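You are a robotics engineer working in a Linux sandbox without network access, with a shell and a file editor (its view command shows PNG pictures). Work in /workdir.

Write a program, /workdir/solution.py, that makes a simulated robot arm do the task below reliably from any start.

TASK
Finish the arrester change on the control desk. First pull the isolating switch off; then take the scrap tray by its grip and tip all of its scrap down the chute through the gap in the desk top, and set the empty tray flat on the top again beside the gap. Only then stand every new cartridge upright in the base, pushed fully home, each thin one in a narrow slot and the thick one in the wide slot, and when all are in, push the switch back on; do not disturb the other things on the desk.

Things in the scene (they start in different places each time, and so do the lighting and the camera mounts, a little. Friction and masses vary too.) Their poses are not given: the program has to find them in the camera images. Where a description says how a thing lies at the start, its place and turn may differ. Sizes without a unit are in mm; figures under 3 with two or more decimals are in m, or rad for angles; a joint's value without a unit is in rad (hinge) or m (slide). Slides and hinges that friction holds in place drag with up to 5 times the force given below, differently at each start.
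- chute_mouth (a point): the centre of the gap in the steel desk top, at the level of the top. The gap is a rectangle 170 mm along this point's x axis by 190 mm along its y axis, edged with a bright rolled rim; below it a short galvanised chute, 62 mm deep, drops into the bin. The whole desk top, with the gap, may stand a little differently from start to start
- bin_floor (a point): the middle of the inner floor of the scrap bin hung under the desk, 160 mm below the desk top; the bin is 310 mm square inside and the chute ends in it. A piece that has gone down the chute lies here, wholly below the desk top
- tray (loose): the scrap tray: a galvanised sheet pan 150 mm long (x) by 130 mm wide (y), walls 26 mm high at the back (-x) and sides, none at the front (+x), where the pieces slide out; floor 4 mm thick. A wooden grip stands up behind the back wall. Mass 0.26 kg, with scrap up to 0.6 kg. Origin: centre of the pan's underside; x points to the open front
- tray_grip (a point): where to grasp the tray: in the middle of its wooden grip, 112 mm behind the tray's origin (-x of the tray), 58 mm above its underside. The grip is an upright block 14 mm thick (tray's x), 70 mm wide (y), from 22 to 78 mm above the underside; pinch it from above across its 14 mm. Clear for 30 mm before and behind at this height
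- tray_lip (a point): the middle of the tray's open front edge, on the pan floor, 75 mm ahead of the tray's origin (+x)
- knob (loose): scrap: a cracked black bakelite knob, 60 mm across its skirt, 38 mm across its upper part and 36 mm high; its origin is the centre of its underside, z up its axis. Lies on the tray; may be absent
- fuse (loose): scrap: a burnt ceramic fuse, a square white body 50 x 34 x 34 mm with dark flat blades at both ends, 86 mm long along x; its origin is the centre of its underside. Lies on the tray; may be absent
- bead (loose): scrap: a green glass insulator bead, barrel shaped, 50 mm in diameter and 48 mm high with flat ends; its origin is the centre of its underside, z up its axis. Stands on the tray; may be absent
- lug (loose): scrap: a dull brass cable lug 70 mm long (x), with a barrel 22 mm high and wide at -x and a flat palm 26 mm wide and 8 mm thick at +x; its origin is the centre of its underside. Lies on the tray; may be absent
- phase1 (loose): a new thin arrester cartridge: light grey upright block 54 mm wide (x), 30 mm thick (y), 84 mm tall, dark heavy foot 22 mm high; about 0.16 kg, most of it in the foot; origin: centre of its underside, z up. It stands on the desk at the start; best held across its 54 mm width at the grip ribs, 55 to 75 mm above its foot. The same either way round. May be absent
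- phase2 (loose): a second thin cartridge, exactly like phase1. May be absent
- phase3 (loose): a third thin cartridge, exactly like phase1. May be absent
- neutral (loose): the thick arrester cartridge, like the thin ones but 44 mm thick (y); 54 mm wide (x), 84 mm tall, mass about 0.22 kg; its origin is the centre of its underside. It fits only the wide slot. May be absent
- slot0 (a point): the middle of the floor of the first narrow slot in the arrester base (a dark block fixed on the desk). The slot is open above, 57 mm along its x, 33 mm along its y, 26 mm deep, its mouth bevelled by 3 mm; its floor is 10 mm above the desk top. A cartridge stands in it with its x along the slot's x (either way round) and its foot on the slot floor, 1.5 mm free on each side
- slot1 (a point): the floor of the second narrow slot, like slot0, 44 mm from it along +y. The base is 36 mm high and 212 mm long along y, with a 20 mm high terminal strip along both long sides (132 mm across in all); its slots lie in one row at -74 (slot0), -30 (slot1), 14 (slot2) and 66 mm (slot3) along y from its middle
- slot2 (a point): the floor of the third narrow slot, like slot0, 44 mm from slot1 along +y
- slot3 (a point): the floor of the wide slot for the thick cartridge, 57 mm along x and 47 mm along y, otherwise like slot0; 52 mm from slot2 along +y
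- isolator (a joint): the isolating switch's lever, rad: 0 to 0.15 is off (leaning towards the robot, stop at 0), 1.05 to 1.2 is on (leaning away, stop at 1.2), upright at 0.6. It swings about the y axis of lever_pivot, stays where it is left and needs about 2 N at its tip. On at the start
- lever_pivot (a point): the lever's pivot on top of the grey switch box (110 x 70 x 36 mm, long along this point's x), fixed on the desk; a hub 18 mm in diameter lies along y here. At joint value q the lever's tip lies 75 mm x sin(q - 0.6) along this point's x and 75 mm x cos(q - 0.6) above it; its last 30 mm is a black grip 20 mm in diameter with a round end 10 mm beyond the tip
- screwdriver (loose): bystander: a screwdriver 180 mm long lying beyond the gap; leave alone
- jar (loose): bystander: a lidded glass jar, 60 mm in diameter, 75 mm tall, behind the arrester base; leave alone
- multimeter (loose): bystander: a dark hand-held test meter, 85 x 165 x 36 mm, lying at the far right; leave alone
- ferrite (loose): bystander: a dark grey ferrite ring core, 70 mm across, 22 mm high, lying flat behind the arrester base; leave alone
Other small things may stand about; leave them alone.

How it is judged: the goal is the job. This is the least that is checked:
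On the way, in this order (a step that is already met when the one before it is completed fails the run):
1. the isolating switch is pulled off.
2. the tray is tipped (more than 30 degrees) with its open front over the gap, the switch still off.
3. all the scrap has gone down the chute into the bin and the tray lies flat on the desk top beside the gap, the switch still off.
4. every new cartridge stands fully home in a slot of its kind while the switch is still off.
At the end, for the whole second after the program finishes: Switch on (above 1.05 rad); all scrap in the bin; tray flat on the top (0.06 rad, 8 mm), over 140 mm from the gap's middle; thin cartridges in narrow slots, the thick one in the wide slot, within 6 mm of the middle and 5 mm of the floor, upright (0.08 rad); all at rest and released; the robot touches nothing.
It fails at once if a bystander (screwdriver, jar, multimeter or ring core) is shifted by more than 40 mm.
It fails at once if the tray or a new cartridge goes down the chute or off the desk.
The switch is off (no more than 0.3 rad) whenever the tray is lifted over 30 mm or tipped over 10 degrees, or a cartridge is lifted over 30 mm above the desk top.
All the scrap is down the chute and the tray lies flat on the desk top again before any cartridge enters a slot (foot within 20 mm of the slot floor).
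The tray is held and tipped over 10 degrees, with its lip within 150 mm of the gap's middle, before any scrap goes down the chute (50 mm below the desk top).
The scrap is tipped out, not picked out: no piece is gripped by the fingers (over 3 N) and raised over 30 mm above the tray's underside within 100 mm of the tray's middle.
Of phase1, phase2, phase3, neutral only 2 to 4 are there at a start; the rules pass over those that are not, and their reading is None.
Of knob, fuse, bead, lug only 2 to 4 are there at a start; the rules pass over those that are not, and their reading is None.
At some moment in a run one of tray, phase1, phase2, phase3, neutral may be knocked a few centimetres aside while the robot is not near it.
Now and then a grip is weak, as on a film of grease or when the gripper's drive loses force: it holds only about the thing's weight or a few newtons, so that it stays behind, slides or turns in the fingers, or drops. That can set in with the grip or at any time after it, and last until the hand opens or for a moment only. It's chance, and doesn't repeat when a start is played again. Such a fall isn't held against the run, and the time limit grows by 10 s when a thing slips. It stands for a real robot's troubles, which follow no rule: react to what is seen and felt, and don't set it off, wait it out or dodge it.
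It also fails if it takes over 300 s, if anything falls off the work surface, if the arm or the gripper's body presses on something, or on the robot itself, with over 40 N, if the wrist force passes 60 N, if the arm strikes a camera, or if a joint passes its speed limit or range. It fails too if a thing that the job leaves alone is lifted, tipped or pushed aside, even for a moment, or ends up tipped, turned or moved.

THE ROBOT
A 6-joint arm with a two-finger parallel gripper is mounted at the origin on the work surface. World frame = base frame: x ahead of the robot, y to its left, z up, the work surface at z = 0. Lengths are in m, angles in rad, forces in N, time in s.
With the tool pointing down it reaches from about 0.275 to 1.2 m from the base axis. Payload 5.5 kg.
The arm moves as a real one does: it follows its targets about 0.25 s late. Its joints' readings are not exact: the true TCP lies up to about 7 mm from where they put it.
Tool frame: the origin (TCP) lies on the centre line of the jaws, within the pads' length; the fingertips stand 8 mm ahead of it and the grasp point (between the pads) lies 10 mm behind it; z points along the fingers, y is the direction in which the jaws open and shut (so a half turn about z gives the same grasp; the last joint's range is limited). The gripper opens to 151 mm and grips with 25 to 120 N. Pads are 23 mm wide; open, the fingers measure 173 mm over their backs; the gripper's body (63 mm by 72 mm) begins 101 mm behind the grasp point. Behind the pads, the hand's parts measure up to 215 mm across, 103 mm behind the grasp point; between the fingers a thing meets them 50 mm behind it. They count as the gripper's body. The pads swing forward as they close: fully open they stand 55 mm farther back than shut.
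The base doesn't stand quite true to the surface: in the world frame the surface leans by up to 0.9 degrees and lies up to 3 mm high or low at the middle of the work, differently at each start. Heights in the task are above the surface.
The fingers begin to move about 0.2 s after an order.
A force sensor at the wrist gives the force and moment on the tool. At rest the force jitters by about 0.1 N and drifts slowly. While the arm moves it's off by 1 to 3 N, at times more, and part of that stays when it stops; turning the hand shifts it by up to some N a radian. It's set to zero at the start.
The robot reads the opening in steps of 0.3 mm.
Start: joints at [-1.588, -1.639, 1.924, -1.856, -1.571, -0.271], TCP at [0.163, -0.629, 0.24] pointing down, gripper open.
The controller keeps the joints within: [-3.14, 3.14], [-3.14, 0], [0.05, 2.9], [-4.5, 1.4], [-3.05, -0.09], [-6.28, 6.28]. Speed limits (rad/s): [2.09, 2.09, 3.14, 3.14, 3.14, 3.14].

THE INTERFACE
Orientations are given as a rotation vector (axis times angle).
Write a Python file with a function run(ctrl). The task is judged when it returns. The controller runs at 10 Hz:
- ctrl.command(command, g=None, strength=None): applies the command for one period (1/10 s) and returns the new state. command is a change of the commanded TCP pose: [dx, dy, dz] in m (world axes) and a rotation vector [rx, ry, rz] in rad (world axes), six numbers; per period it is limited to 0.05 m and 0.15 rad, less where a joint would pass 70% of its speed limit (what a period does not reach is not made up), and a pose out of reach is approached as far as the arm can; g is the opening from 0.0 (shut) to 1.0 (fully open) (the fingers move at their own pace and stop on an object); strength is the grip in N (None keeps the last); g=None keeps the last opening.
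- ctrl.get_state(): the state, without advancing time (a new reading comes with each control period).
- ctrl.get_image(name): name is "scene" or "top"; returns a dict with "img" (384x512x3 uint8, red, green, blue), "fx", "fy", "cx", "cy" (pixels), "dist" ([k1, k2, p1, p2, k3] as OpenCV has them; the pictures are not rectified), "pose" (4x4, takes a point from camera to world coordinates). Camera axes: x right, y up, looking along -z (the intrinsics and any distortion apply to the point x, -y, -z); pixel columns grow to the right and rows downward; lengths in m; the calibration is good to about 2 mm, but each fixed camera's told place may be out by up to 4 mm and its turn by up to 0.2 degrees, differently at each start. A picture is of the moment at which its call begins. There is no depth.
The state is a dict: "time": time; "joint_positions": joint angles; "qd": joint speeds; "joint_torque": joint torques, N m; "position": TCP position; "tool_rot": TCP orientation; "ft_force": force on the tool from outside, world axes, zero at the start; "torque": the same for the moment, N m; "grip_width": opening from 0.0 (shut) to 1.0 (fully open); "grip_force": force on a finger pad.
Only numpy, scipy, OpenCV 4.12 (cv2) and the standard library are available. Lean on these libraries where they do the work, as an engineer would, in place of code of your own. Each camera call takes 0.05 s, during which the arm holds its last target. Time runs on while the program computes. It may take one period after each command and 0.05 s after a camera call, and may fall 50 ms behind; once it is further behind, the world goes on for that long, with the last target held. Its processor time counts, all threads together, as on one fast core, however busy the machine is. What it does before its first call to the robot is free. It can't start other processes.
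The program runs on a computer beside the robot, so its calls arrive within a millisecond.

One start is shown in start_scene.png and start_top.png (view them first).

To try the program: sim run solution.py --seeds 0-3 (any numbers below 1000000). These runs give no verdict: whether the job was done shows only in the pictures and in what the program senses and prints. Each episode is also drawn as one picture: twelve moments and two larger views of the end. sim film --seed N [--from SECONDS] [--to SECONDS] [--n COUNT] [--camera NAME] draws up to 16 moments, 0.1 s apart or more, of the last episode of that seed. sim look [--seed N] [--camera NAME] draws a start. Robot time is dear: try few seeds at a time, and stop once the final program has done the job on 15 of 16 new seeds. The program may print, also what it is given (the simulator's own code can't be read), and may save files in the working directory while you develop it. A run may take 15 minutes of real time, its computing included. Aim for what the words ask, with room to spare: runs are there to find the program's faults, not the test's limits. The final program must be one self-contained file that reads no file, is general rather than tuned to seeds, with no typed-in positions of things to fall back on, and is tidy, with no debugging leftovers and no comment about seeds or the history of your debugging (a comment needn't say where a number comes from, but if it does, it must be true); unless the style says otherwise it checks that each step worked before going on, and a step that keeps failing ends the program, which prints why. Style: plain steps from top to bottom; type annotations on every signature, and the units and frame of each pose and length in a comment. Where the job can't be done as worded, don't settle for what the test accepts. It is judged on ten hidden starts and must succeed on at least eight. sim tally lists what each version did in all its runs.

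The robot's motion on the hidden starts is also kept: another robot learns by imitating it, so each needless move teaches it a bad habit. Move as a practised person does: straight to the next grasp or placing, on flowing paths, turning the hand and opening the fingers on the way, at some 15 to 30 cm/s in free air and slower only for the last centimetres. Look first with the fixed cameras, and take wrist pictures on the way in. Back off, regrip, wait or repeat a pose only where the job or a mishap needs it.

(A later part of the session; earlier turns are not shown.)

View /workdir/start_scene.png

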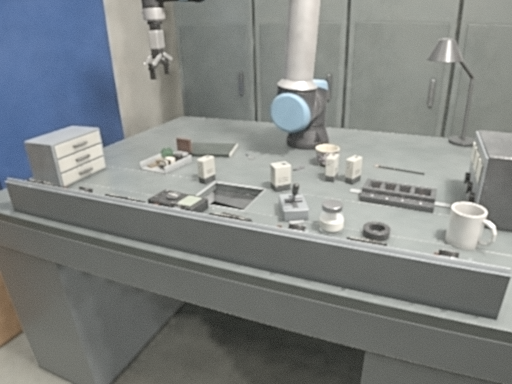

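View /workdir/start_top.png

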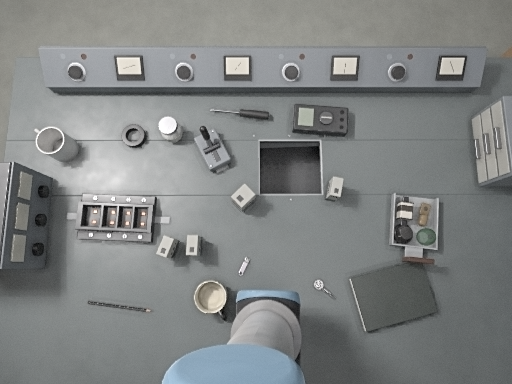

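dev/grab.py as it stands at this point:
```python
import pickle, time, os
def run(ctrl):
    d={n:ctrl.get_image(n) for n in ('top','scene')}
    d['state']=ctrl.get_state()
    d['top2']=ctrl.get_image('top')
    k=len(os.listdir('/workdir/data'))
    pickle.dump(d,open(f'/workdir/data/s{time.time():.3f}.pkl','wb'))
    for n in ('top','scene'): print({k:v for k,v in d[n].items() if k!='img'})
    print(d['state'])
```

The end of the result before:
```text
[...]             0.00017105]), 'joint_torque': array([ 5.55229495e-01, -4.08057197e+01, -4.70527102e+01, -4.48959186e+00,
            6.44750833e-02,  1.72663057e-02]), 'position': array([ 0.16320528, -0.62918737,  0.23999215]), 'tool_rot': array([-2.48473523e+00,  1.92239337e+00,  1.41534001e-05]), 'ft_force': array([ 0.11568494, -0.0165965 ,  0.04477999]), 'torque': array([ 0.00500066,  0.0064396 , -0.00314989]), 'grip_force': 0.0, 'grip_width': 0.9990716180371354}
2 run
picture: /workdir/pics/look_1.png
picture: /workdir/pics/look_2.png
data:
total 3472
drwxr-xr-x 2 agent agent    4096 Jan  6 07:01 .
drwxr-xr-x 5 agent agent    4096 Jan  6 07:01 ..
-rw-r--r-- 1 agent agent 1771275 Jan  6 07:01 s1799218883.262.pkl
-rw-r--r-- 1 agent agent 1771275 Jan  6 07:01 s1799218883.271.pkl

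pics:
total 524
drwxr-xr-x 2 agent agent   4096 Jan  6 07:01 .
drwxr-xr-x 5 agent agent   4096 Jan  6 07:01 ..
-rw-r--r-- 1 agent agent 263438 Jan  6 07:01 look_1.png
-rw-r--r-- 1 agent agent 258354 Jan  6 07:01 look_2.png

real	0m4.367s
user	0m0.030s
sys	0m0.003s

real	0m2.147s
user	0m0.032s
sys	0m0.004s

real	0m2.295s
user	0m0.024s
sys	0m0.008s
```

```bash
cd /workdir; rm data/*; cat > dev/grab.py <<'E'
import pickle
def run(ctrl):
    d={n:ctrl.get_image(n) for n in ('top','scene')}
    d['top2']=ctrl.get_image('top')
    key='%.6f'%d['top']['pose'][0,3]
    pickle.dump(d,open(f'/workdir/data/k{key}.pkl','wb'))
    print('KEY',key)
E
cat > dev/getstarts.sh <<'E'
sim run dev/grab.py --seeds $1 | python3 -c "
import sys,re,os
s=None
for l in sys.stdin:
    m=re.match(r'seed (\d+)',l)
    if m: s=int(m[1])
    if 'KEY' in l: os.rename('data/k%s.pkl'%l.split()[1],'data/start%d.pkl'%s)
"
E
bash dev/getstarts.sh 0-23; ls data; python3 -c "
import pickle,cv2,numpy as np
for k in range(2):
  ims=[pickle.load(open(f'data/start{s}.pkl','rb'))['top']['img'][:,:,::-1] for s in range(12*k,12*k+12)]
  cv2.imwrite(f'/tmp/m{k}.png',np.vstack([np.hstack(ims[i*3:i*3+3]) for i in range(4)]))
ims=[pickle.load(open(f'data/start{s}.pkl','rb'))['scene']['img'][:,:,::-1] for s in range(12)]
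cv2.imwrite(f'/tmp/m2.png',np.vstack([np.hstack(ims[i*3:i*3+3]) for i in range(4)]))
"
```

View /tmp/m0.png

View /tmp/m1.png

View /tmp/m2.png

```text
start0.pkl
start1.pkl
start10.pkl
start11.pkl
start12.pkl
start13.pkl
start14.pkl
start15.pkl
start16.pkl
start17.pkl
start18.pkl
start19.pkl
start2.pkl
start20.pkl
start21.pkl
start22.pkl
start23.pkl
start3.pkl
start4.pkl
start5.pkl
start6.pkl
start7.pkl
start8.pkl
start9.pkl
```

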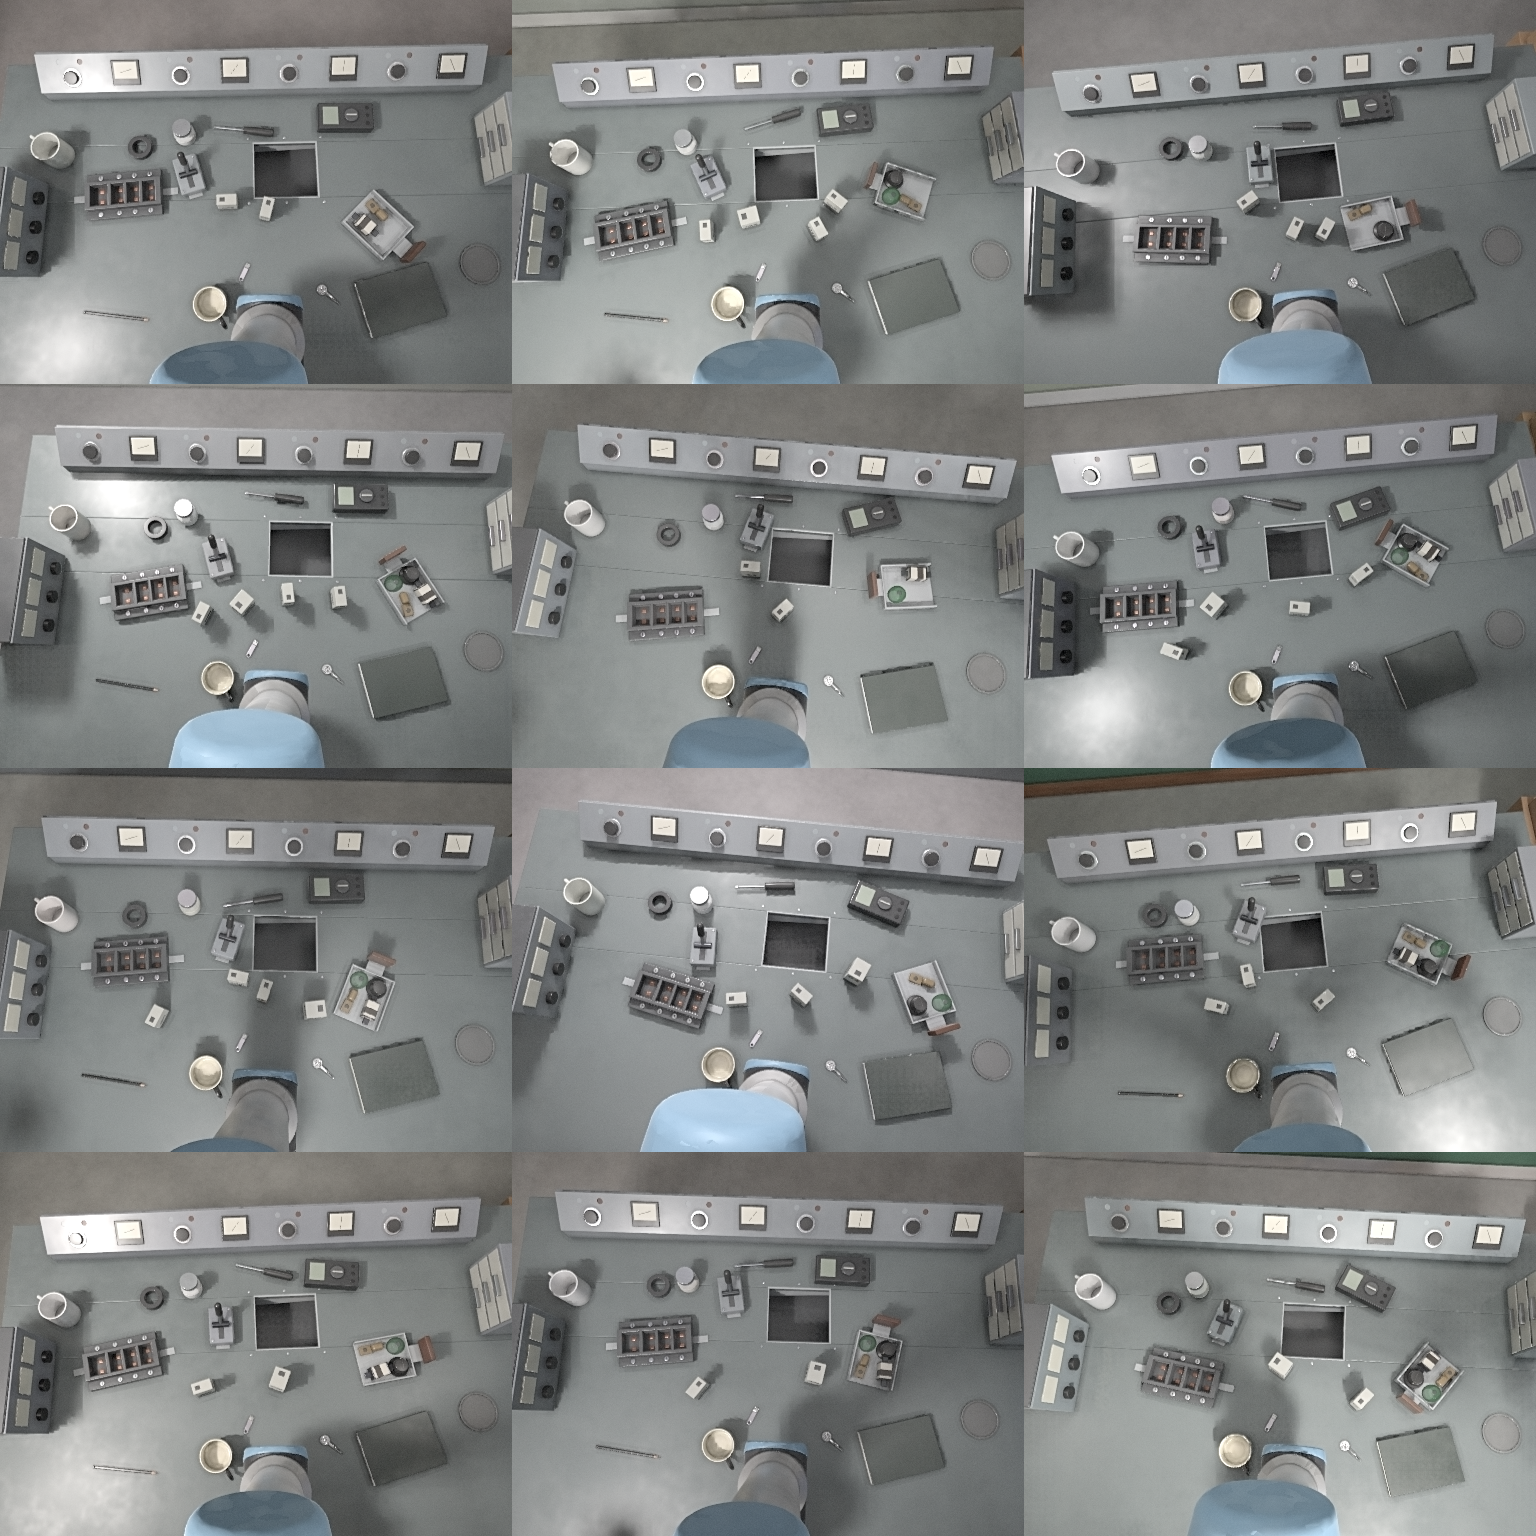

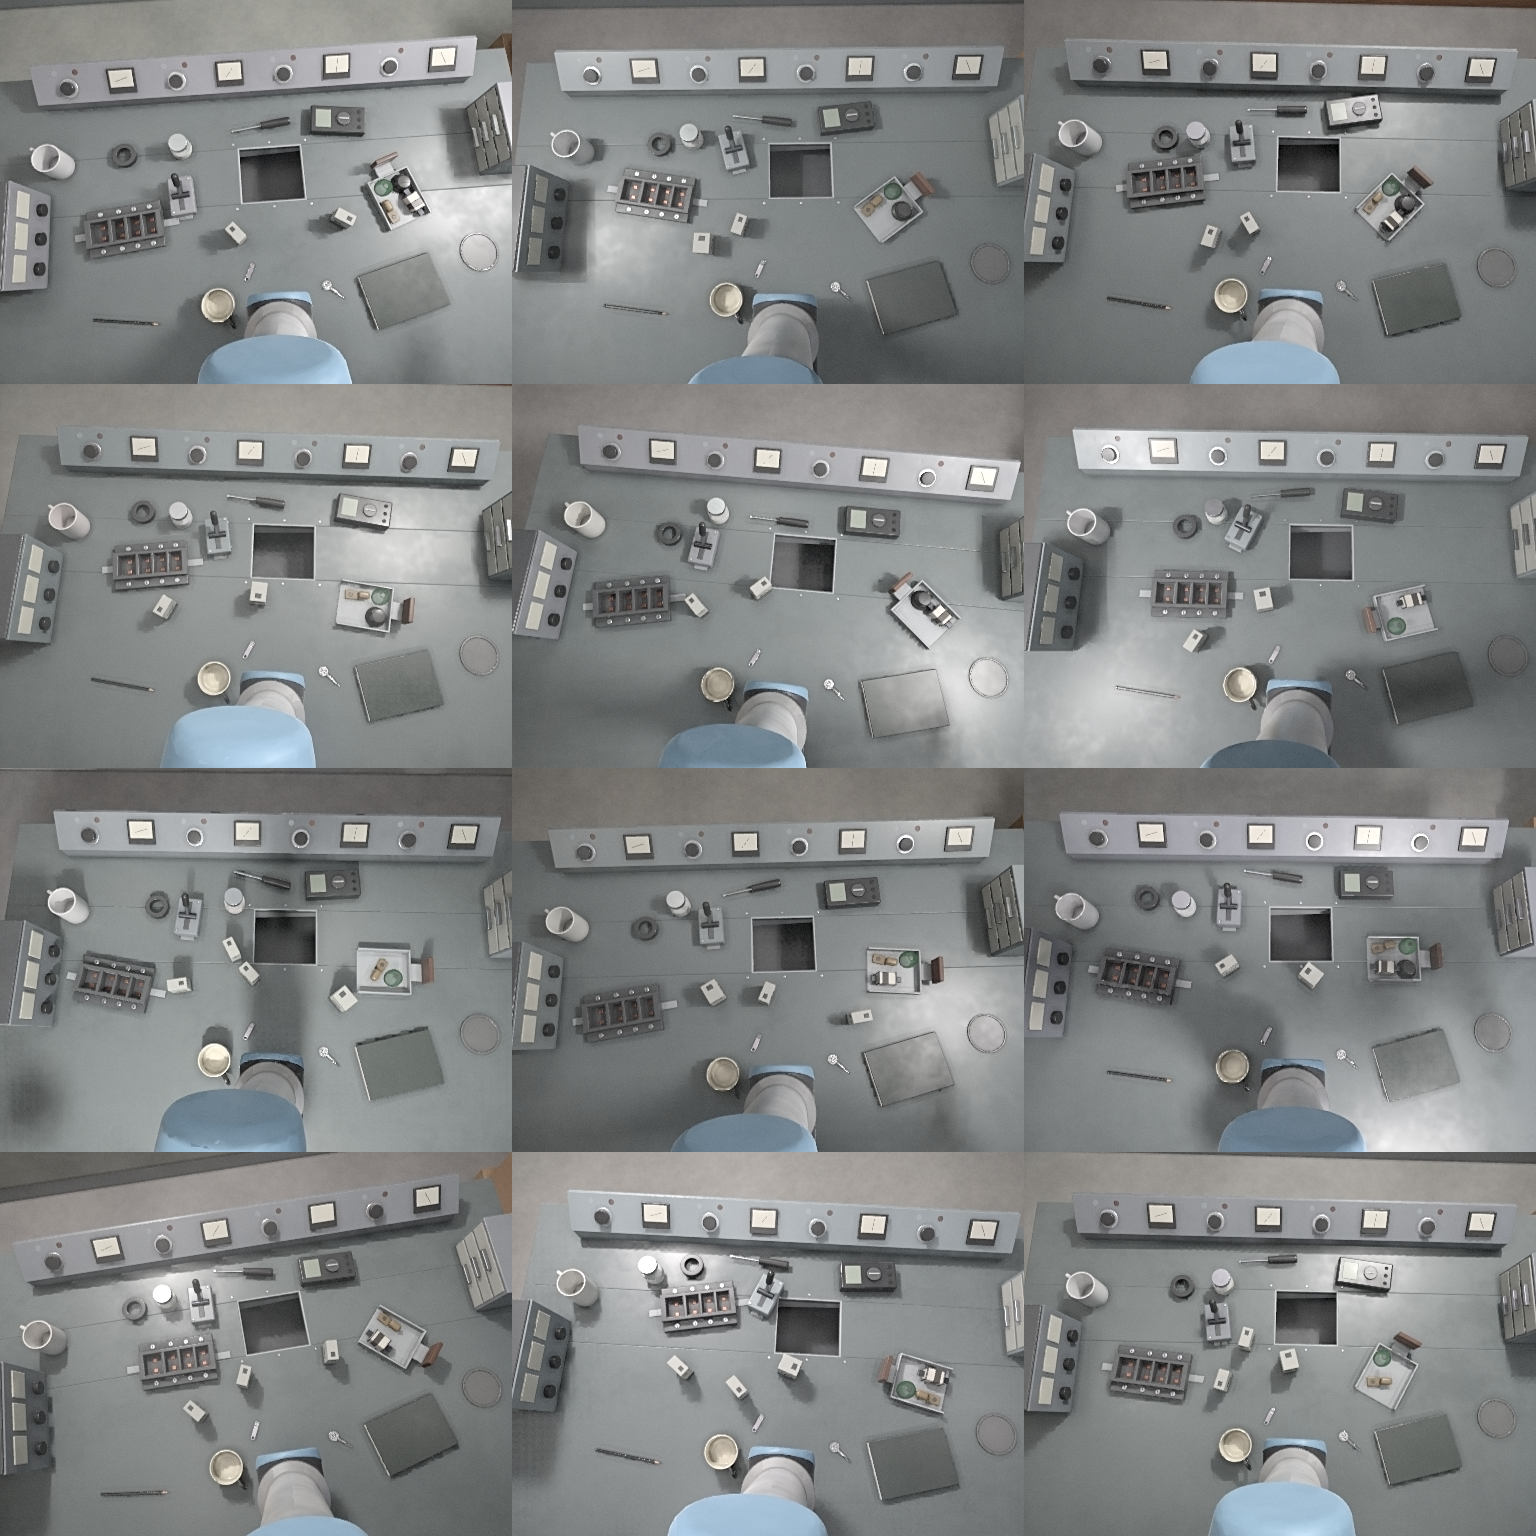

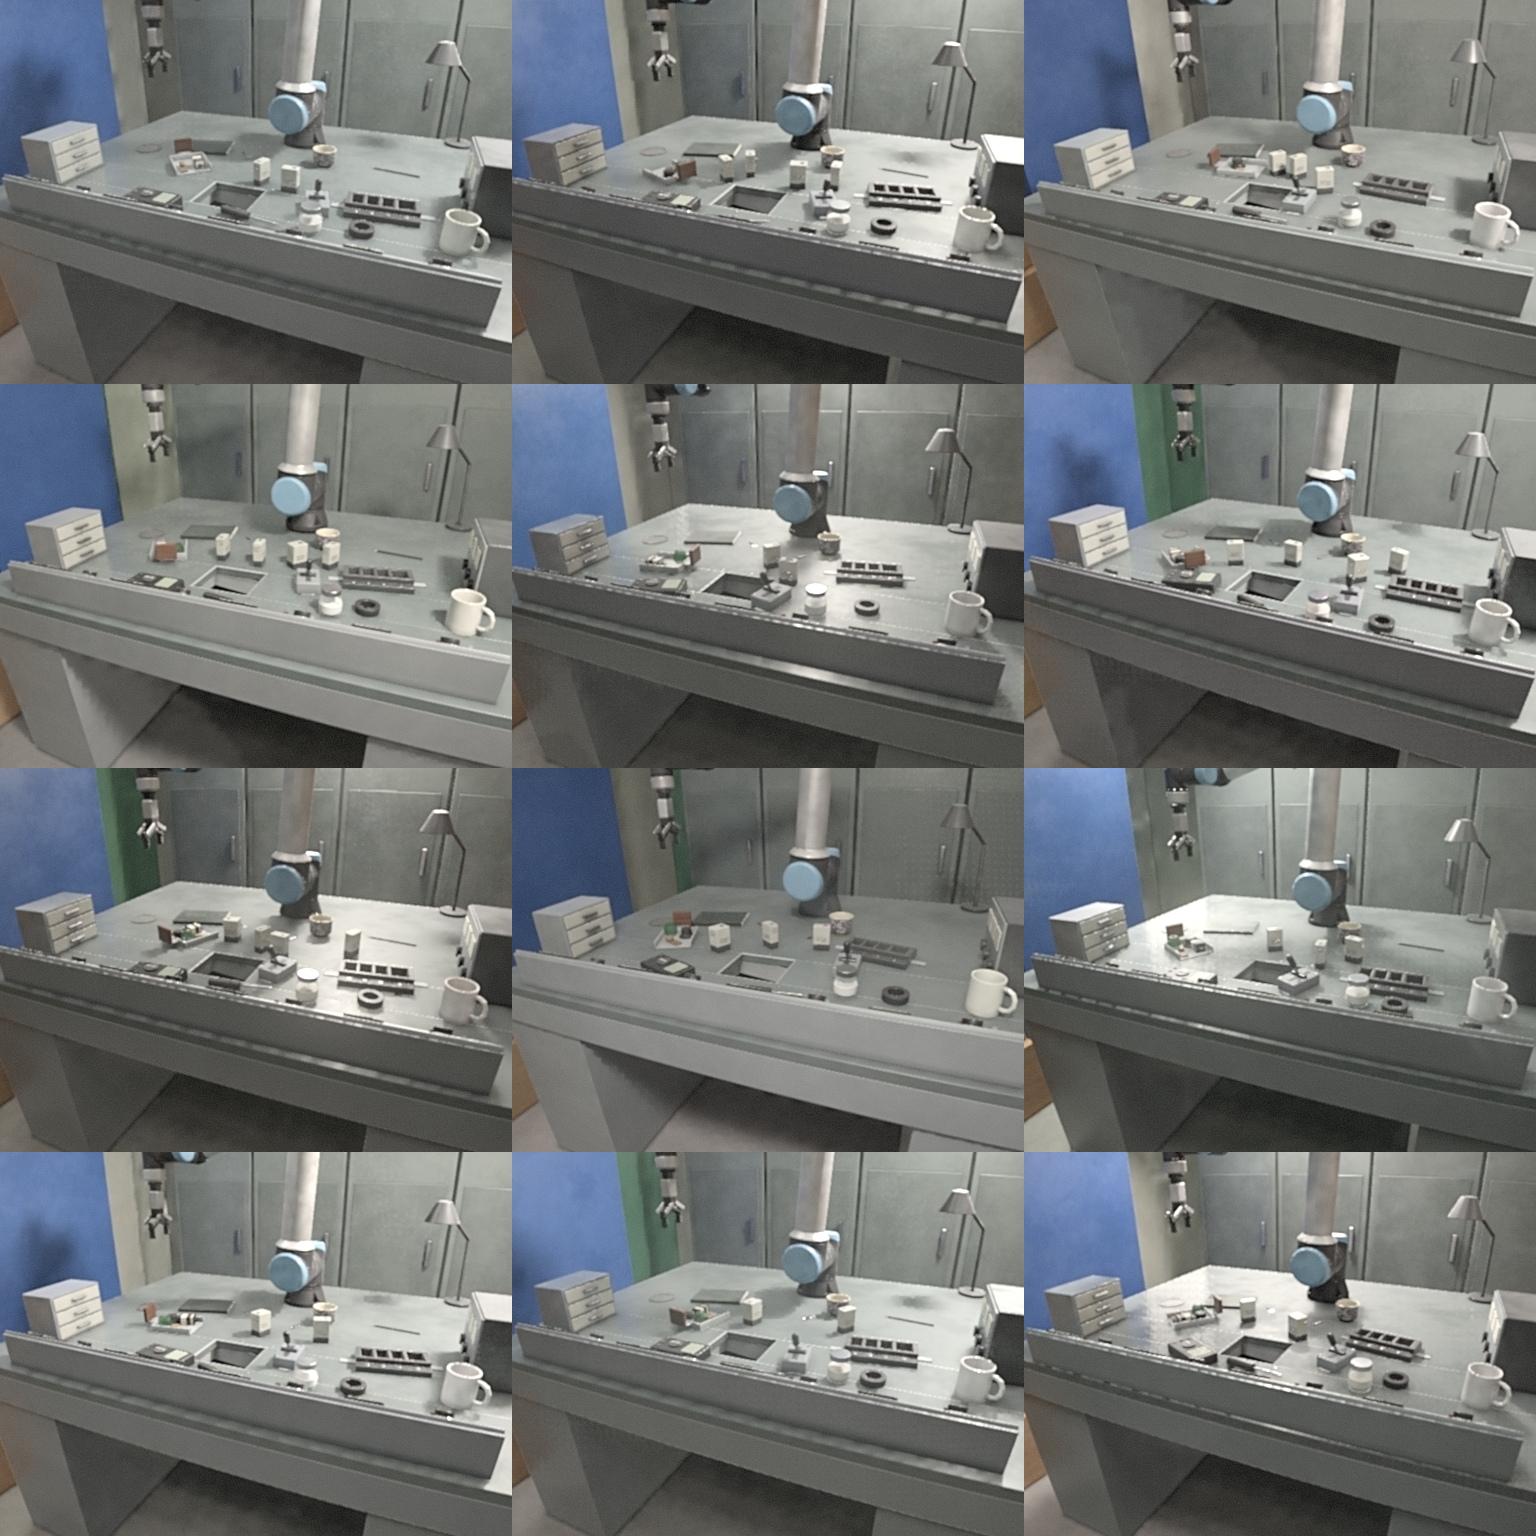

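```bash
cd /workdir; cat > dev/u.py <<'E'
import pickle,cv2,numpy as np
def load(s): return pickle.load(open(f'/workdir/data/start{s}.pkl','rb'))
def proj(c,P):
    P=np.asarray(P,float); T=c['pose']; q=(P-T[:3,3])@T[:3,:3]
    x=q[...,0]/-q[...,2]; y=q[...,1]/q[...,2]; f=1+c['dist'][0]*(x*x+y*y)
    return np.stack([c['fx']*x*f+c['cx'],c['fy']*y*f+c['cy']],-1)
def ortho(c,z,x0,x1,y0,y1,r):
    X,Y=np.meshgrid(np.arange(x1,x0,-r),np.arange(y1,y0,-r),indexing='ij')
    uv=proj(c,np.stack([X,Y,0*X+z],-1)).astype(np.float32)
    return cv2.remap(c['img'],uv[...,0],uv[...,1],cv2.INTER_CUBIC)
E
python3 -c "
import sys; sys.path.insert(0,'dev')
from u import *
ims=[]
for s in (3,4,22):
    o=ortho(load(s)['top'],0.036,0.28,0.83,-0.55,0.6,0.00075)[:,:,::-1].copy(); ims.append(o)
cv2.imwrite('/tmp/a.png',np.vstack(ims))
ims=[cv2.resize(load(s)['scene']['img'][125:255,130:450,::-1],None,fx=5,fy=5,interpolation=cv2.INTER_CUBIC) for s in (3,4,22)]
cv2.imwrite('/tmp/b.png',np.vstack(ims))
"; sim look --seed 3 --camera x
```

View /tmp/a.png

View /tmp/b.png

```text
refused: cameras: scene, top
```

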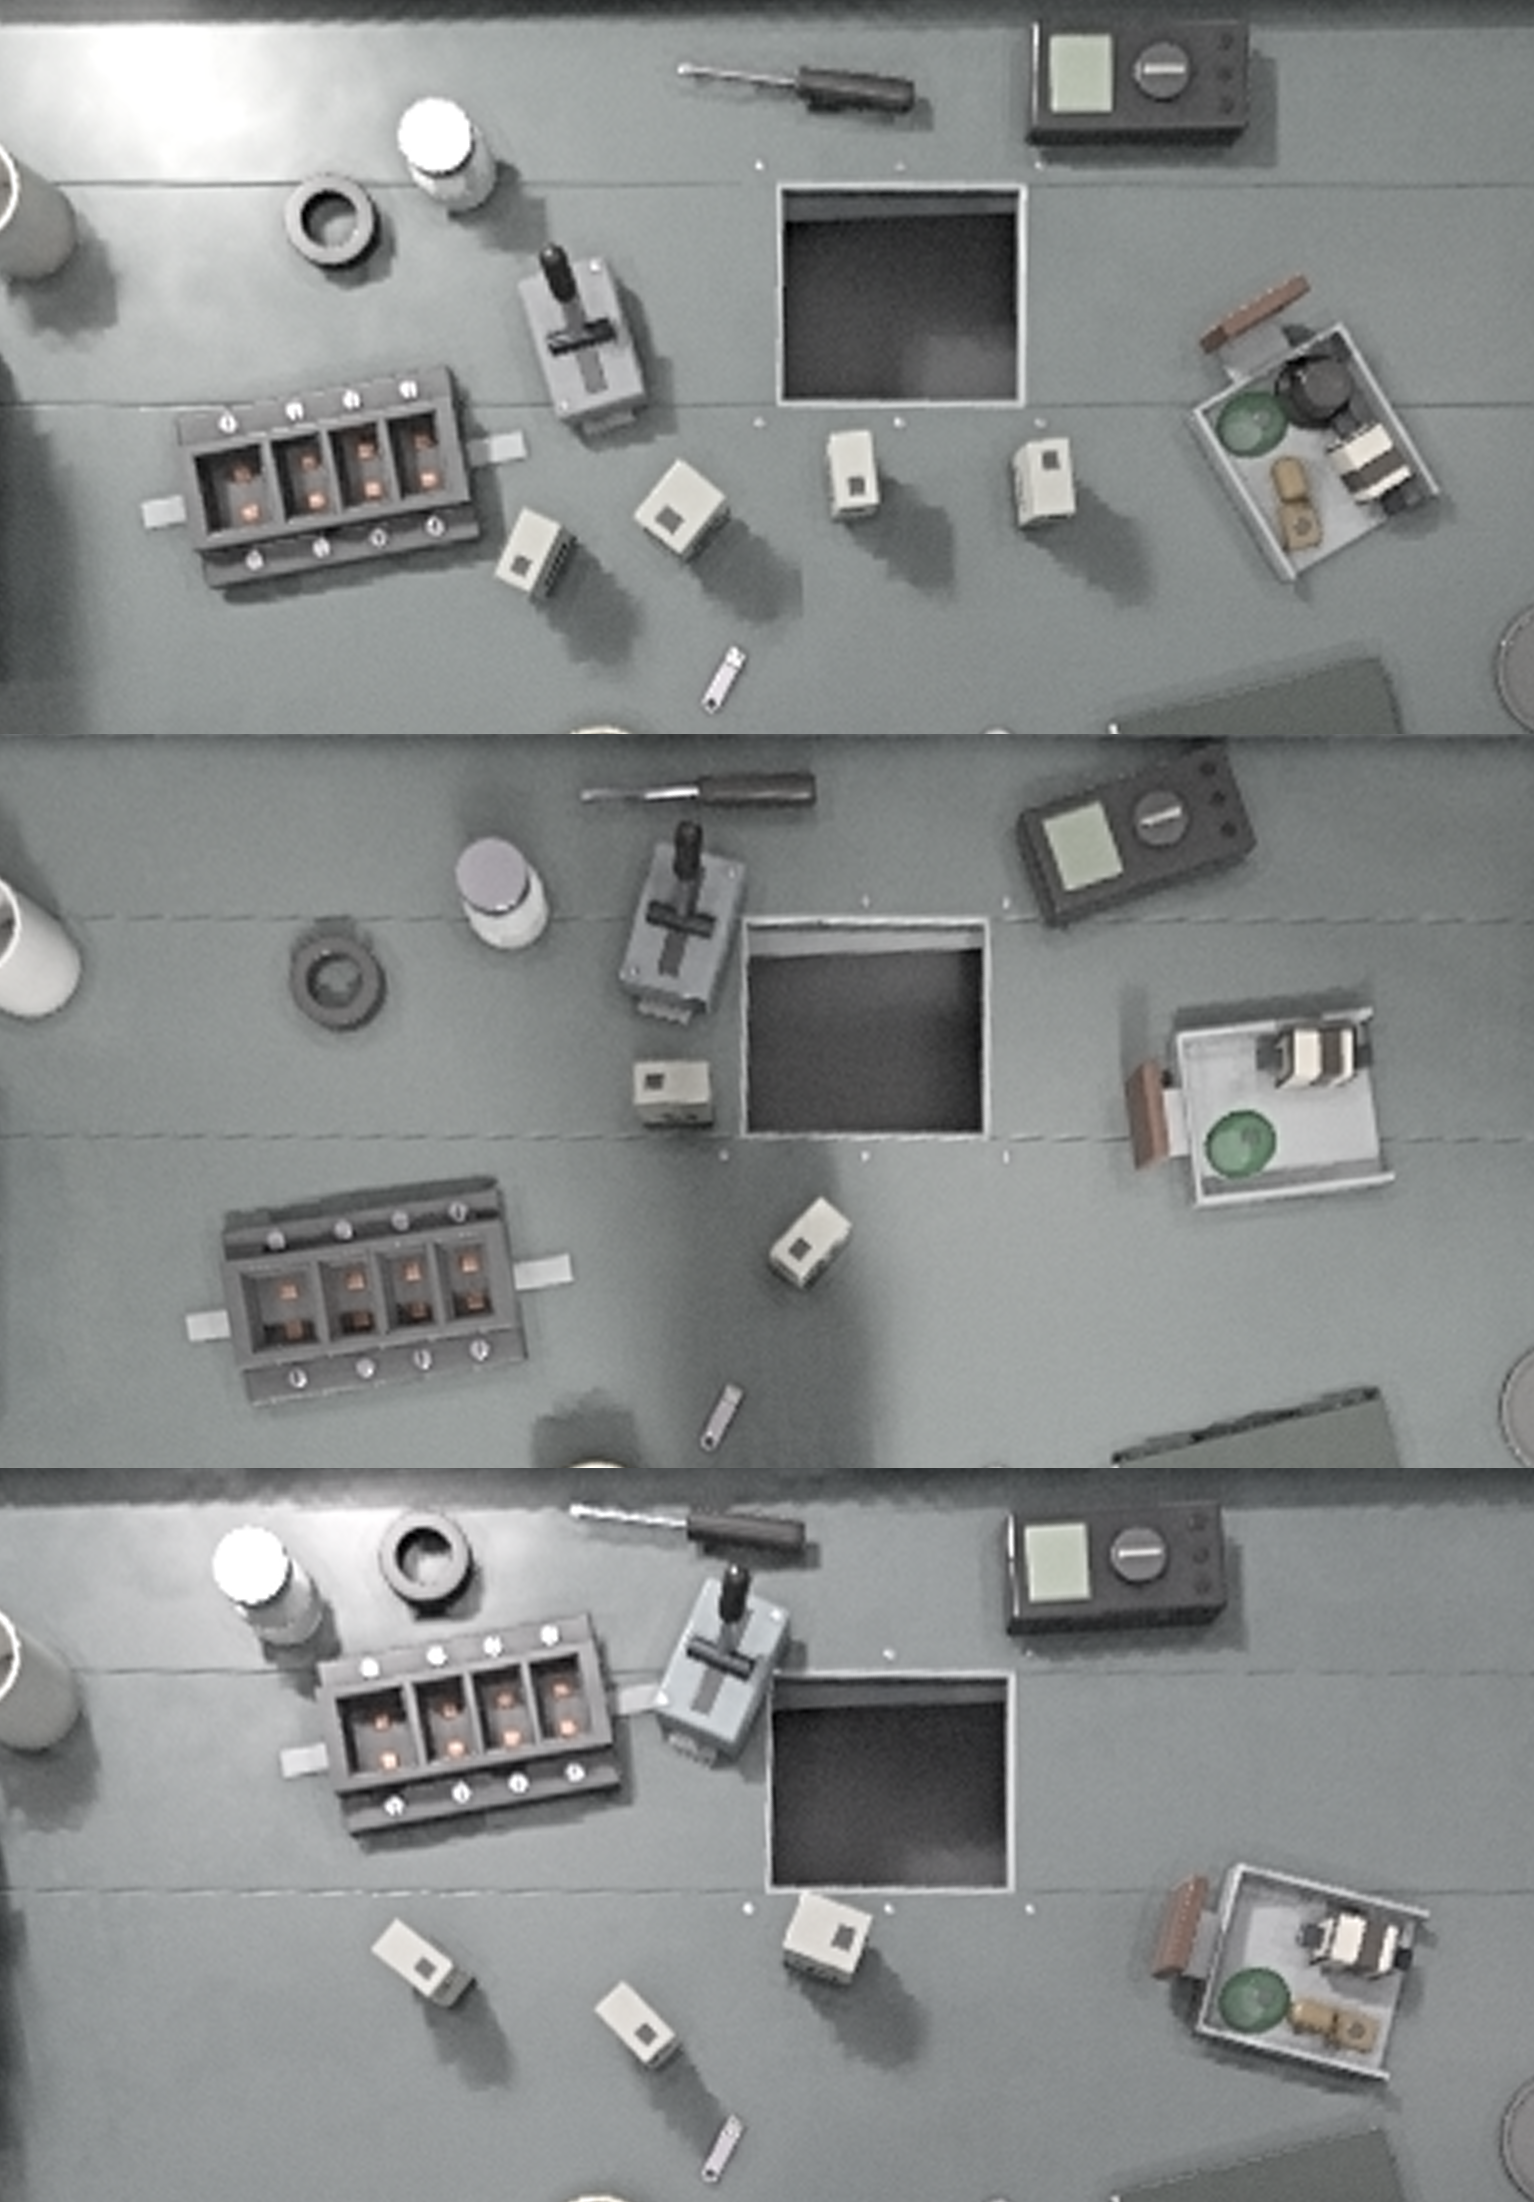

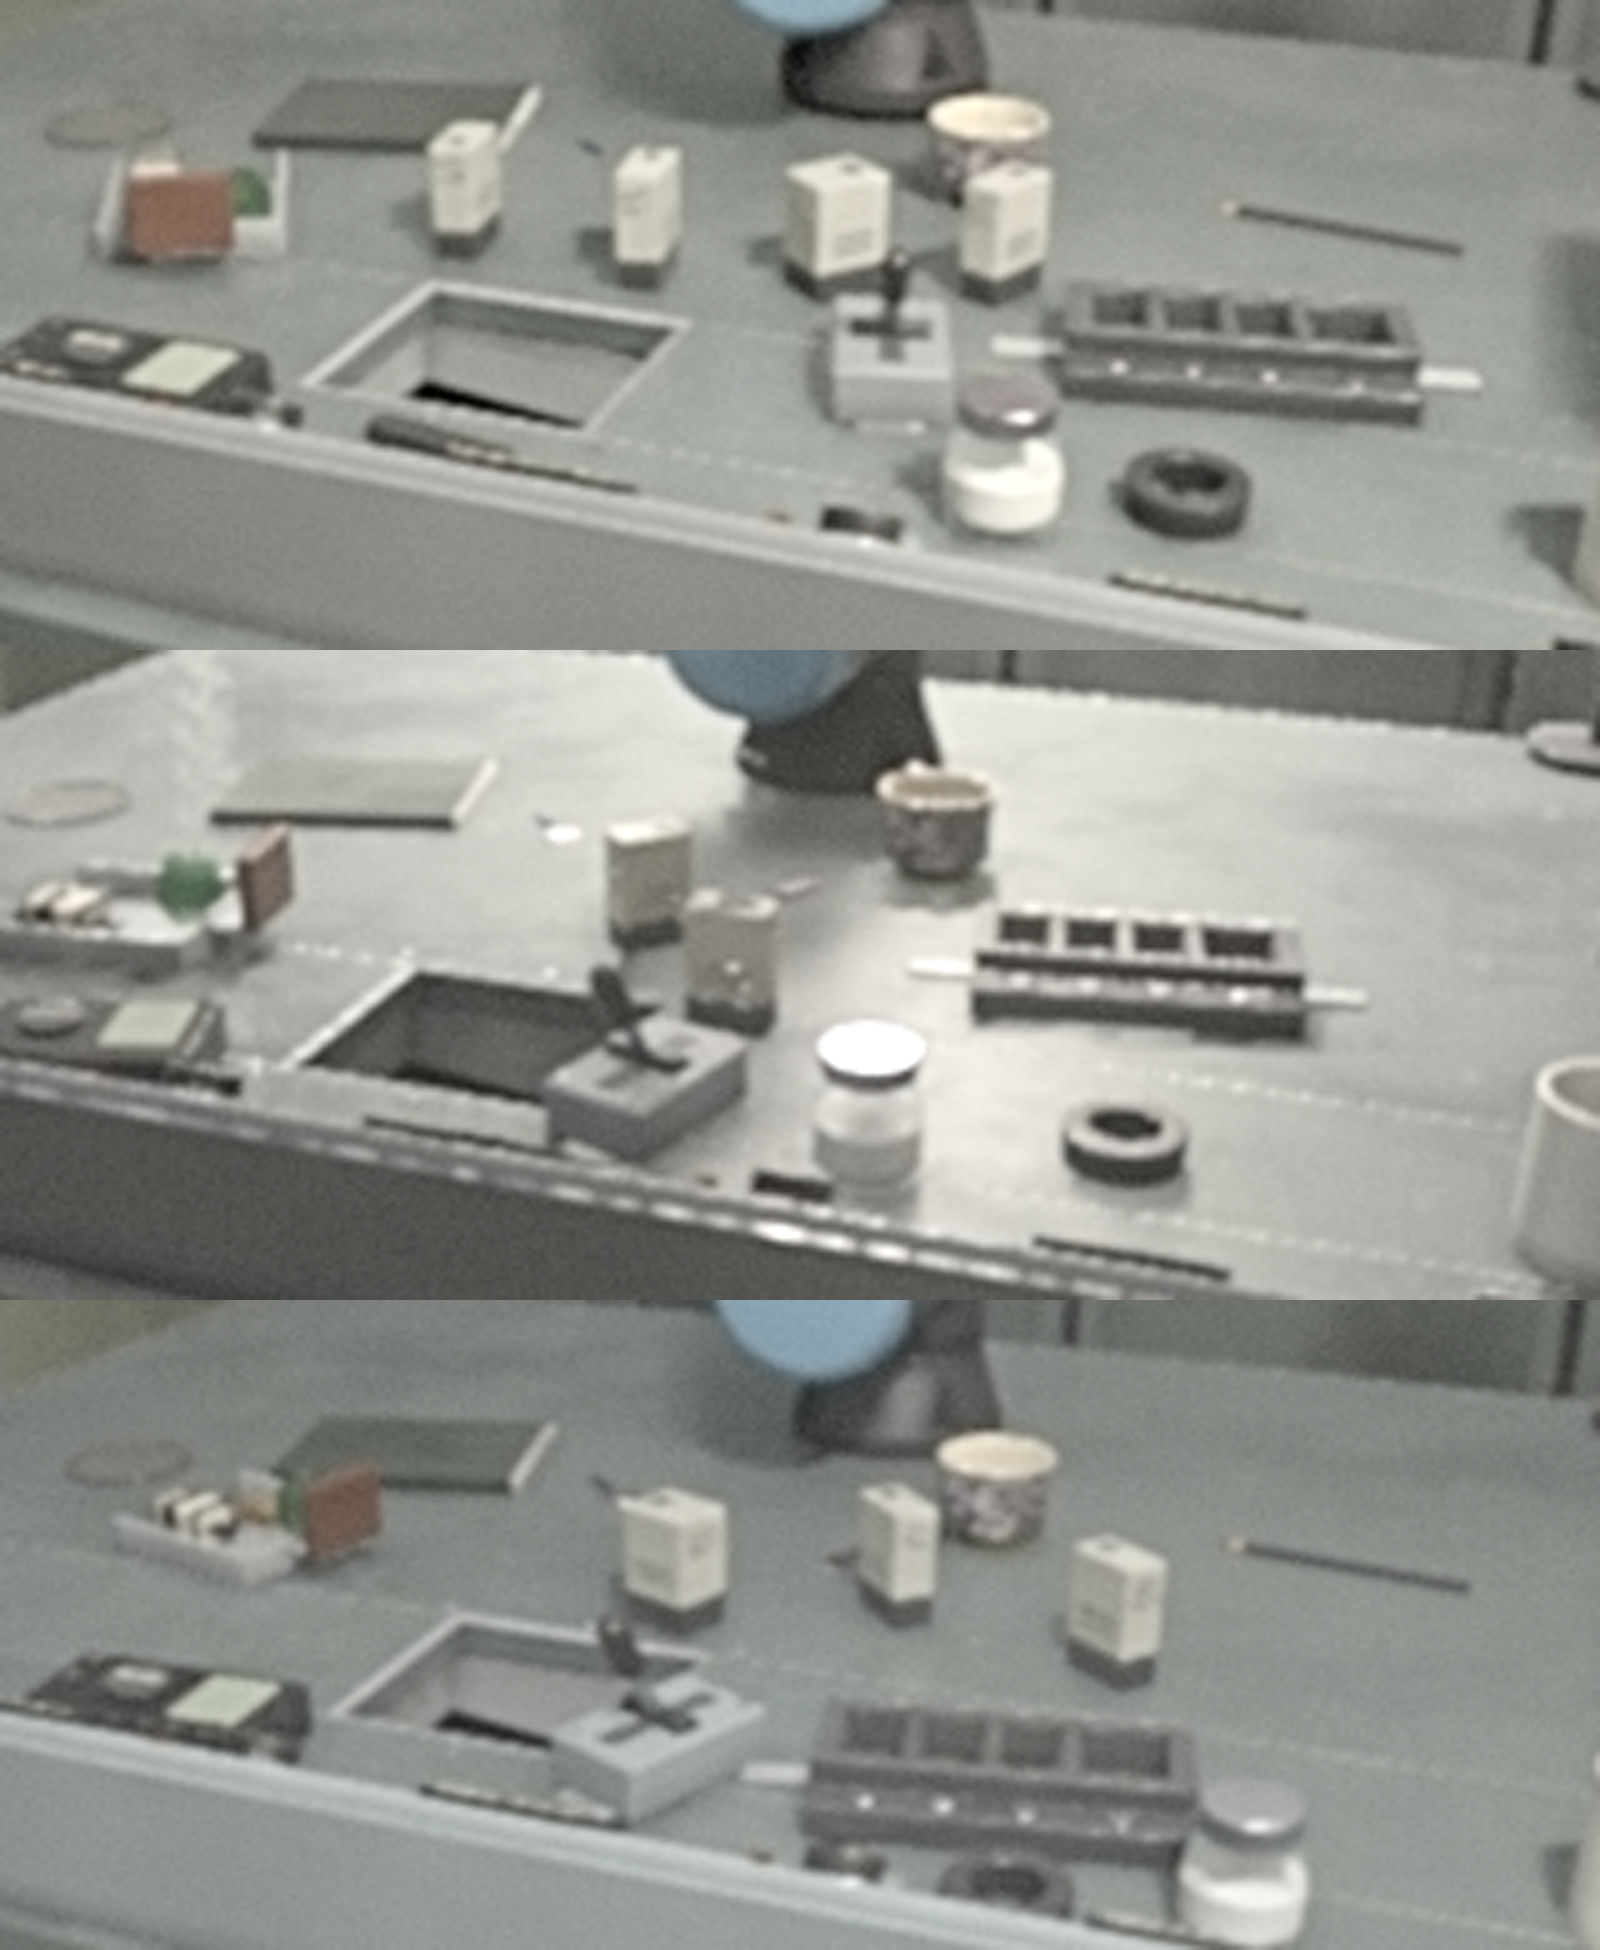

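```bash
cd /workdir; cat > dev/coarse.py <<'E'
import sys; sys.path.insert(0,'/workdir/dev')
from u import *
import time
cv2.setNumThreads(1)
R=0.003;X0,X1,Y0,Y1=0.2,0.92,-0.72,0.72
def plan(c,z):
    X,Y=np.meshgrid(np.arange(X0,X1,R),np.arange(Y0,Y1,R),indexing='ij')
    uv=proj(c,np.stack([X,Y,0*X+z],-1)).astype(np.float32)
    return cv2.remap(c['img'],uv[...,0],uv[...,1],cv2.INTER_LINEAR,borderMode=cv2.BORDER_REPLICATE)
def templ(rects,yaw):
    h=int(np.ceil(max(np.hypot(abs(r[0])+r[2]/2,abs(r[1])+r[3]/2) for r in rects)/3))
    X,Y=np.mgrid[-h:h+1,-h:h+1]*3.
    x=X*np.cos(yaw)+Y*np.sin(yaw); y=-X*np.sin(yaw)+Y*np.cos(yaw)
    t=np.zeros(X.shape);m=t.copy()
    for cx,cy,sx,sy,v in rects:
        a=np.clip((sx/2-abs(x-cx))/3+.5,0,1)*np.clip((sy/2-abs(y-cy))/3+.5,0,1)
        t=t*(1-a)+v*a; m=np.maximum(m,a)
    t-=m*t.sum()/m.sum()
    return t.astype(np.float32),m.astype(np.float32),h
def match(g,rects,yaws,n=1):
    best=np.full(g.shape,-1.,np.float32);by=best.copy()
    for yaw in yaws:
        t,m,h=templ(rects,yaw)
        m/=m.sum()
        mu=cv2.filter2D(g,-1,m);v=cv2.filter2D(g*g,-1,m)-mu*mu
        s=cv2.filter2D(g,-1,t)/np.sqrt((v+0.01)*(t*t).sum()/m.max())
        by[s>best]=yaw;best=np.maximum(best,s)
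    out=[]
    for k in range(n):
        i,j=np.unravel_index(best.argmax(),best.shape);out.append((X0+i*R,Y0+j*R,float(by[i,j]),float(best[i,j])))
        cv2.circle(best,(int(j),int(i)),12,-1,-1)
    return out
GAP=[(0,0,196,216,.6),(0,0,178,198,1),(0,0,168,188,0)]
BASE=[(0,0,150,230,.7),(0,0,132,212,.25),(0,0,80,212,.35),(0,130,22,40,1),(0,-130,22,40,1)]+[(0,y,57,w,0) for y,w in((-74,33),(-30,33),(14,33),(66,47))]+[(x,y,10,10,1) for x in(-52,52) for y in(-74,-30,14,66)]
SW=[(0,0,120,80,.7),(0,0,110,70,1),(0,0,76,14,.4),(0,0,18,50,0)]
def CART(t): return [(0,0,66,t+12,.3),(0,0,54,t,1),(11,0,13,13,0)]
if __name__=='__main__':
  res={}
  for s in range(24):
    c=load(s)['top'];t0=time.time()
    G=lambda z:np.log(cv2.cvtColor(plan(c,z),cv2.COLOR_RGB2GRAY).astype(np.float32)+20)-5
    r=dict(gap=match(G(0),GAP,np.radians(np.arange(-6,7,3)),2),base=match(G(.03),BASE,np.radians(np.arange(-30,31,3)),2),sw=match(G(.04),SW,np.radians(np.arange(-40,41,5)),2))
    g=G(.084)
    r['thin']=match(g,CART(30),np.radians(np.arange(0,360,12)),5);r['thick']=match(g,CART(44),np.radians(np.arange(0,360,12)),5)
    res[s]=r
    print(s,'%.2f'%(time.time()-t0),*[f"{k} {np.round(r[k][0],2)} {r[k][1][3]:.2f}" for k in('gap','base','sw')],np.round([a[3] for a in r['thin']],2),np.round([a[3] for a in r['thick']],2))
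  pickle.dump(res,open('/tmp/coarse.pkl','wb'))
E
python3 dev/coarse.py
```

```text
0 2.12 gap [ 0.62 -0.06  0.    0.69] 0.43 base [0.55 0.41 0.05 0.48] 0.47 sw [0.6  0.22 0.26 0.63] 0.51 [0.79 0.73 0.58 0.55 0.53] [0.78 0.7  0.55 0.55 0.52]
1 2.19 gap [ 0.6  -0.02  0.    0.63] 0.44 base [ 0.59 -0.01 -0.47  0.51] 0.49 sw [0.51 0.72 0.   0.49] 0.49 [0.76 0.75 0.73 0.6  0.56] [0.74 0.73 0.68 0.67 0.54]
2 2.10 gap [ 0.61 -0.06  0.    0.75] 0.45 base [ 0.63 -0.06  0.05  0.57] 0.49 sw [0.64 0.08 0.   0.68] 0.57 [0.86 0.84 0.79 0.58 0.56] [0.77 0.59 0.57 0.56 0.55]
3 2.20 gap [ 0.62 -0.08  0.    0.77] 0.47 base [ 0.64 -0.07  0.    0.57] 0.48 sw [ 0.75 -0.02 -0.17  0.57] 0.57 [0.81 0.79 0.73 0.59 0.58] [0.78 0.77 0.69 0.58 0.56]
4 2.14 gap [ 0.62 -0.05  0.    0.63] 0.46 base [0.41 0.32 0.16 0.52] 0.51 sw [ 0.69  0.09 -0.26  0.63] 0.54 [0.81 0.77 0.55 0.52 0.51] [0.73 0.61 0.56 0.55 0.53]
5 2.18 gap [ 0.62 -0.03  0.    0.71] 0.48 base [ 0.62 -0.03  0.    0.48] 0.43 sw [0.64 0.24 0.09 0.61] 0.52 [0.78 0.78 0.75 0.58 0.55] [0.83 0.75 0.64 0.55 0.53]
6 2.07 gap [ 0.61 -0.06  0.    0.73] 0.47 base [ 0.61 -0.06 -0.26  0.52] 0.52 sw [ 0.61  0.11 -0.26  0.58] 0.52 [0.8  0.78 0.76 0.59 0.56] [0.78 0.75 0.69 0.65 0.57]
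7 2.20 gap [ 0.61 -0.03  0.    0.81] 0.44 base [ 0.64 -0.03  0.    0.56] 0.49 sw [ 0.72 -0.19 -0.26  0.56] 0.54 [0.79 0.76 0.6  0.54 0.54] [0.82 0.72 0.59 0.56 0.55]
8 2.12 gap [ 0.6  -0.02  0.    0.66] 0.48 base [0.58 0.35 0.   0.62] 0.50 sw [ 0.67  0.1  -0.44  0.59] 0.53 [0.83 0.82 0.8  0.6  0.59] [0.77 0.58 0.57 0.54 0.52]
9 2.14 gap [ 0.62 -0.06  0.    0.69] 0.44 base [ 0.63 -0.06 -0.37  0.45] 0.42 sw [0.61 0.13 0.09 0.61] 0.53 [0.81 0.58 0.56 0.55 0.54] [0.77 0.74 0.59 0.53 0.52]
10 2.17 gap [ 0.62 -0.07  0.    0.69] 0.45 base [0.53 0.35 0.1  0.5 ] 0.49 sw [0.67 0.14 0.17 0.56] 0.49 [0.83 0.58 0.58 0.53 0.52] [0.8  0.8  0.59 0.55 0.52]
11 2.09 gap [ 0.59 -0.05  0.    0.68] 0.42 base [ 0.43  0.32 -0.16  0.49] 0.49 sw [ 0.6   0.21 -0.26  0.59] 0.54 [0.73 0.57 0.54 0.49 0.49] [0.78 0.75 0.56 0.51 0.51]
12 2.15 gap [ 0.6  -0.02  0.    0.75] 0.51 base [0.47 0.4  0.1  0.55] 0.54 sw [0.55 0.24 0.17 0.56] 0.54 [0.78 0.77 0.54 0.52 0.51] [0.73 0.61 0.58 0.56 0.55]
13 2.25 gap [ 0.61 -0.06  0.    0.75] 0.44 base [ 0.64 -0.06  0.26  0.48] 0.43 sw [0.67 0.14 0.26 0.57] 0.51 [0.77 0.6  0.55 0.55 0.53] [0.8  0.74 0.57 0.56 0.55]
14 2.17 gap [ 0.62 -0.05  0.    0.73] 0.54 base [ 0.52 -0.72  0.    0.62] 0.59 sw [0.67 0.14 0.17 0.6 ] 0.58 [0.83 0.79 0.56 0.54 0.54] [0.7  0.61 0.56 0.53 0.51]
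15 2.19 gap [ 0.61 -0.03  0.    0.74] 0.47 base [ 0.64 -0.03  0.    0.59] 0.50 sw [0.65 0.17 0.17 0.58] 0.54 [0.76 0.59 0.54 0.54 0.51] [0.77 0.66 0.61 0.58 0.55]
16 2.11 gap [ 0.61 -0.06  0.    0.66] 0.48 base [0.45 0.42 0.21 0.62] 0.45 sw [ 0.63  0.24 -0.09  0.58] 0.55 [0.77 0.75 0.56 0.52 0.51] [0.76 0.68 0.54 0.53 0.53]
17 1.94 gap [ 0.61 -0.06  0.    0.71] 0.45 base [0.48 0.31 0.   0.57] 0.45 sw [ 0.68  0.16 -0.44  0.52] 0.49 [0.75 0.59 0.55 0.51 0.5 ] [0.83 0.74 0.54 0.53 0.51]
18 2.10 gap [ 0.6  -0.04  0.    0.7 ] 0.44 base [ 0.61 -0.04 -0.31  0.56] 0.49 sw [0.23 0.06 0.61 0.53] 0.52 [0.8  0.76 0.73 0.62 0.57] [0.77 0.77 0.65 0.57 0.54]
19 2.21 gap [ 0.61 -0.02  0.    0.67] 0.49 base [0.42 0.44 0.16 0.64] 0.48 sw [0.66 0.19 0.09 0.6 ] 0.53 [0.83 0.74 0.58 0.57 0.52] [0.82 0.77 0.55 0.54 0.54]
20 2.37 gap [ 0.62 -0.04  0.    0.68] 0.48 base [ 0.49  0.43 -0.16  0.59] 0.47 sw [0.69 0.17 0.   0.57] 0.54 [0.8  0.62 0.6  0.57 0.57] [0.82 0.77 0.7  0.52 0.5 ]
21 2.11 gap [ 0.62 -0.04  0.    0.78] 0.50 base [ 0.63 -0.04  0.    0.59] 0.45 sw [0.2  0.11 0.   0.55] 0.54 [0.79 0.78 0.75 0.58 0.54] [0.76 0.68 0.58 0.57 0.56]
22 2.12 gap [ 0.6  -0.07  0.    0.76] 0.46 base [ 0.62 -0.06 -0.21  0.58] 0.50 sw [0.65 0.32 0.17 0.54] 0.54 [0.81 0.78 0.62 0.59 0.58] [0.79 0.77 0.59 0.58 0.57]
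23 1.88 gap [ 0.62 -0.04  0.    0.75] 0.48 base [ 0.64 -0.04  0.    0.58] 0.55 sw [0.59 0.22 0.17 0.61] 0.57 [0.81 0.79 0.58 0.58 0.55] [0.77 0.66 0.62 0.59 0.53]
```

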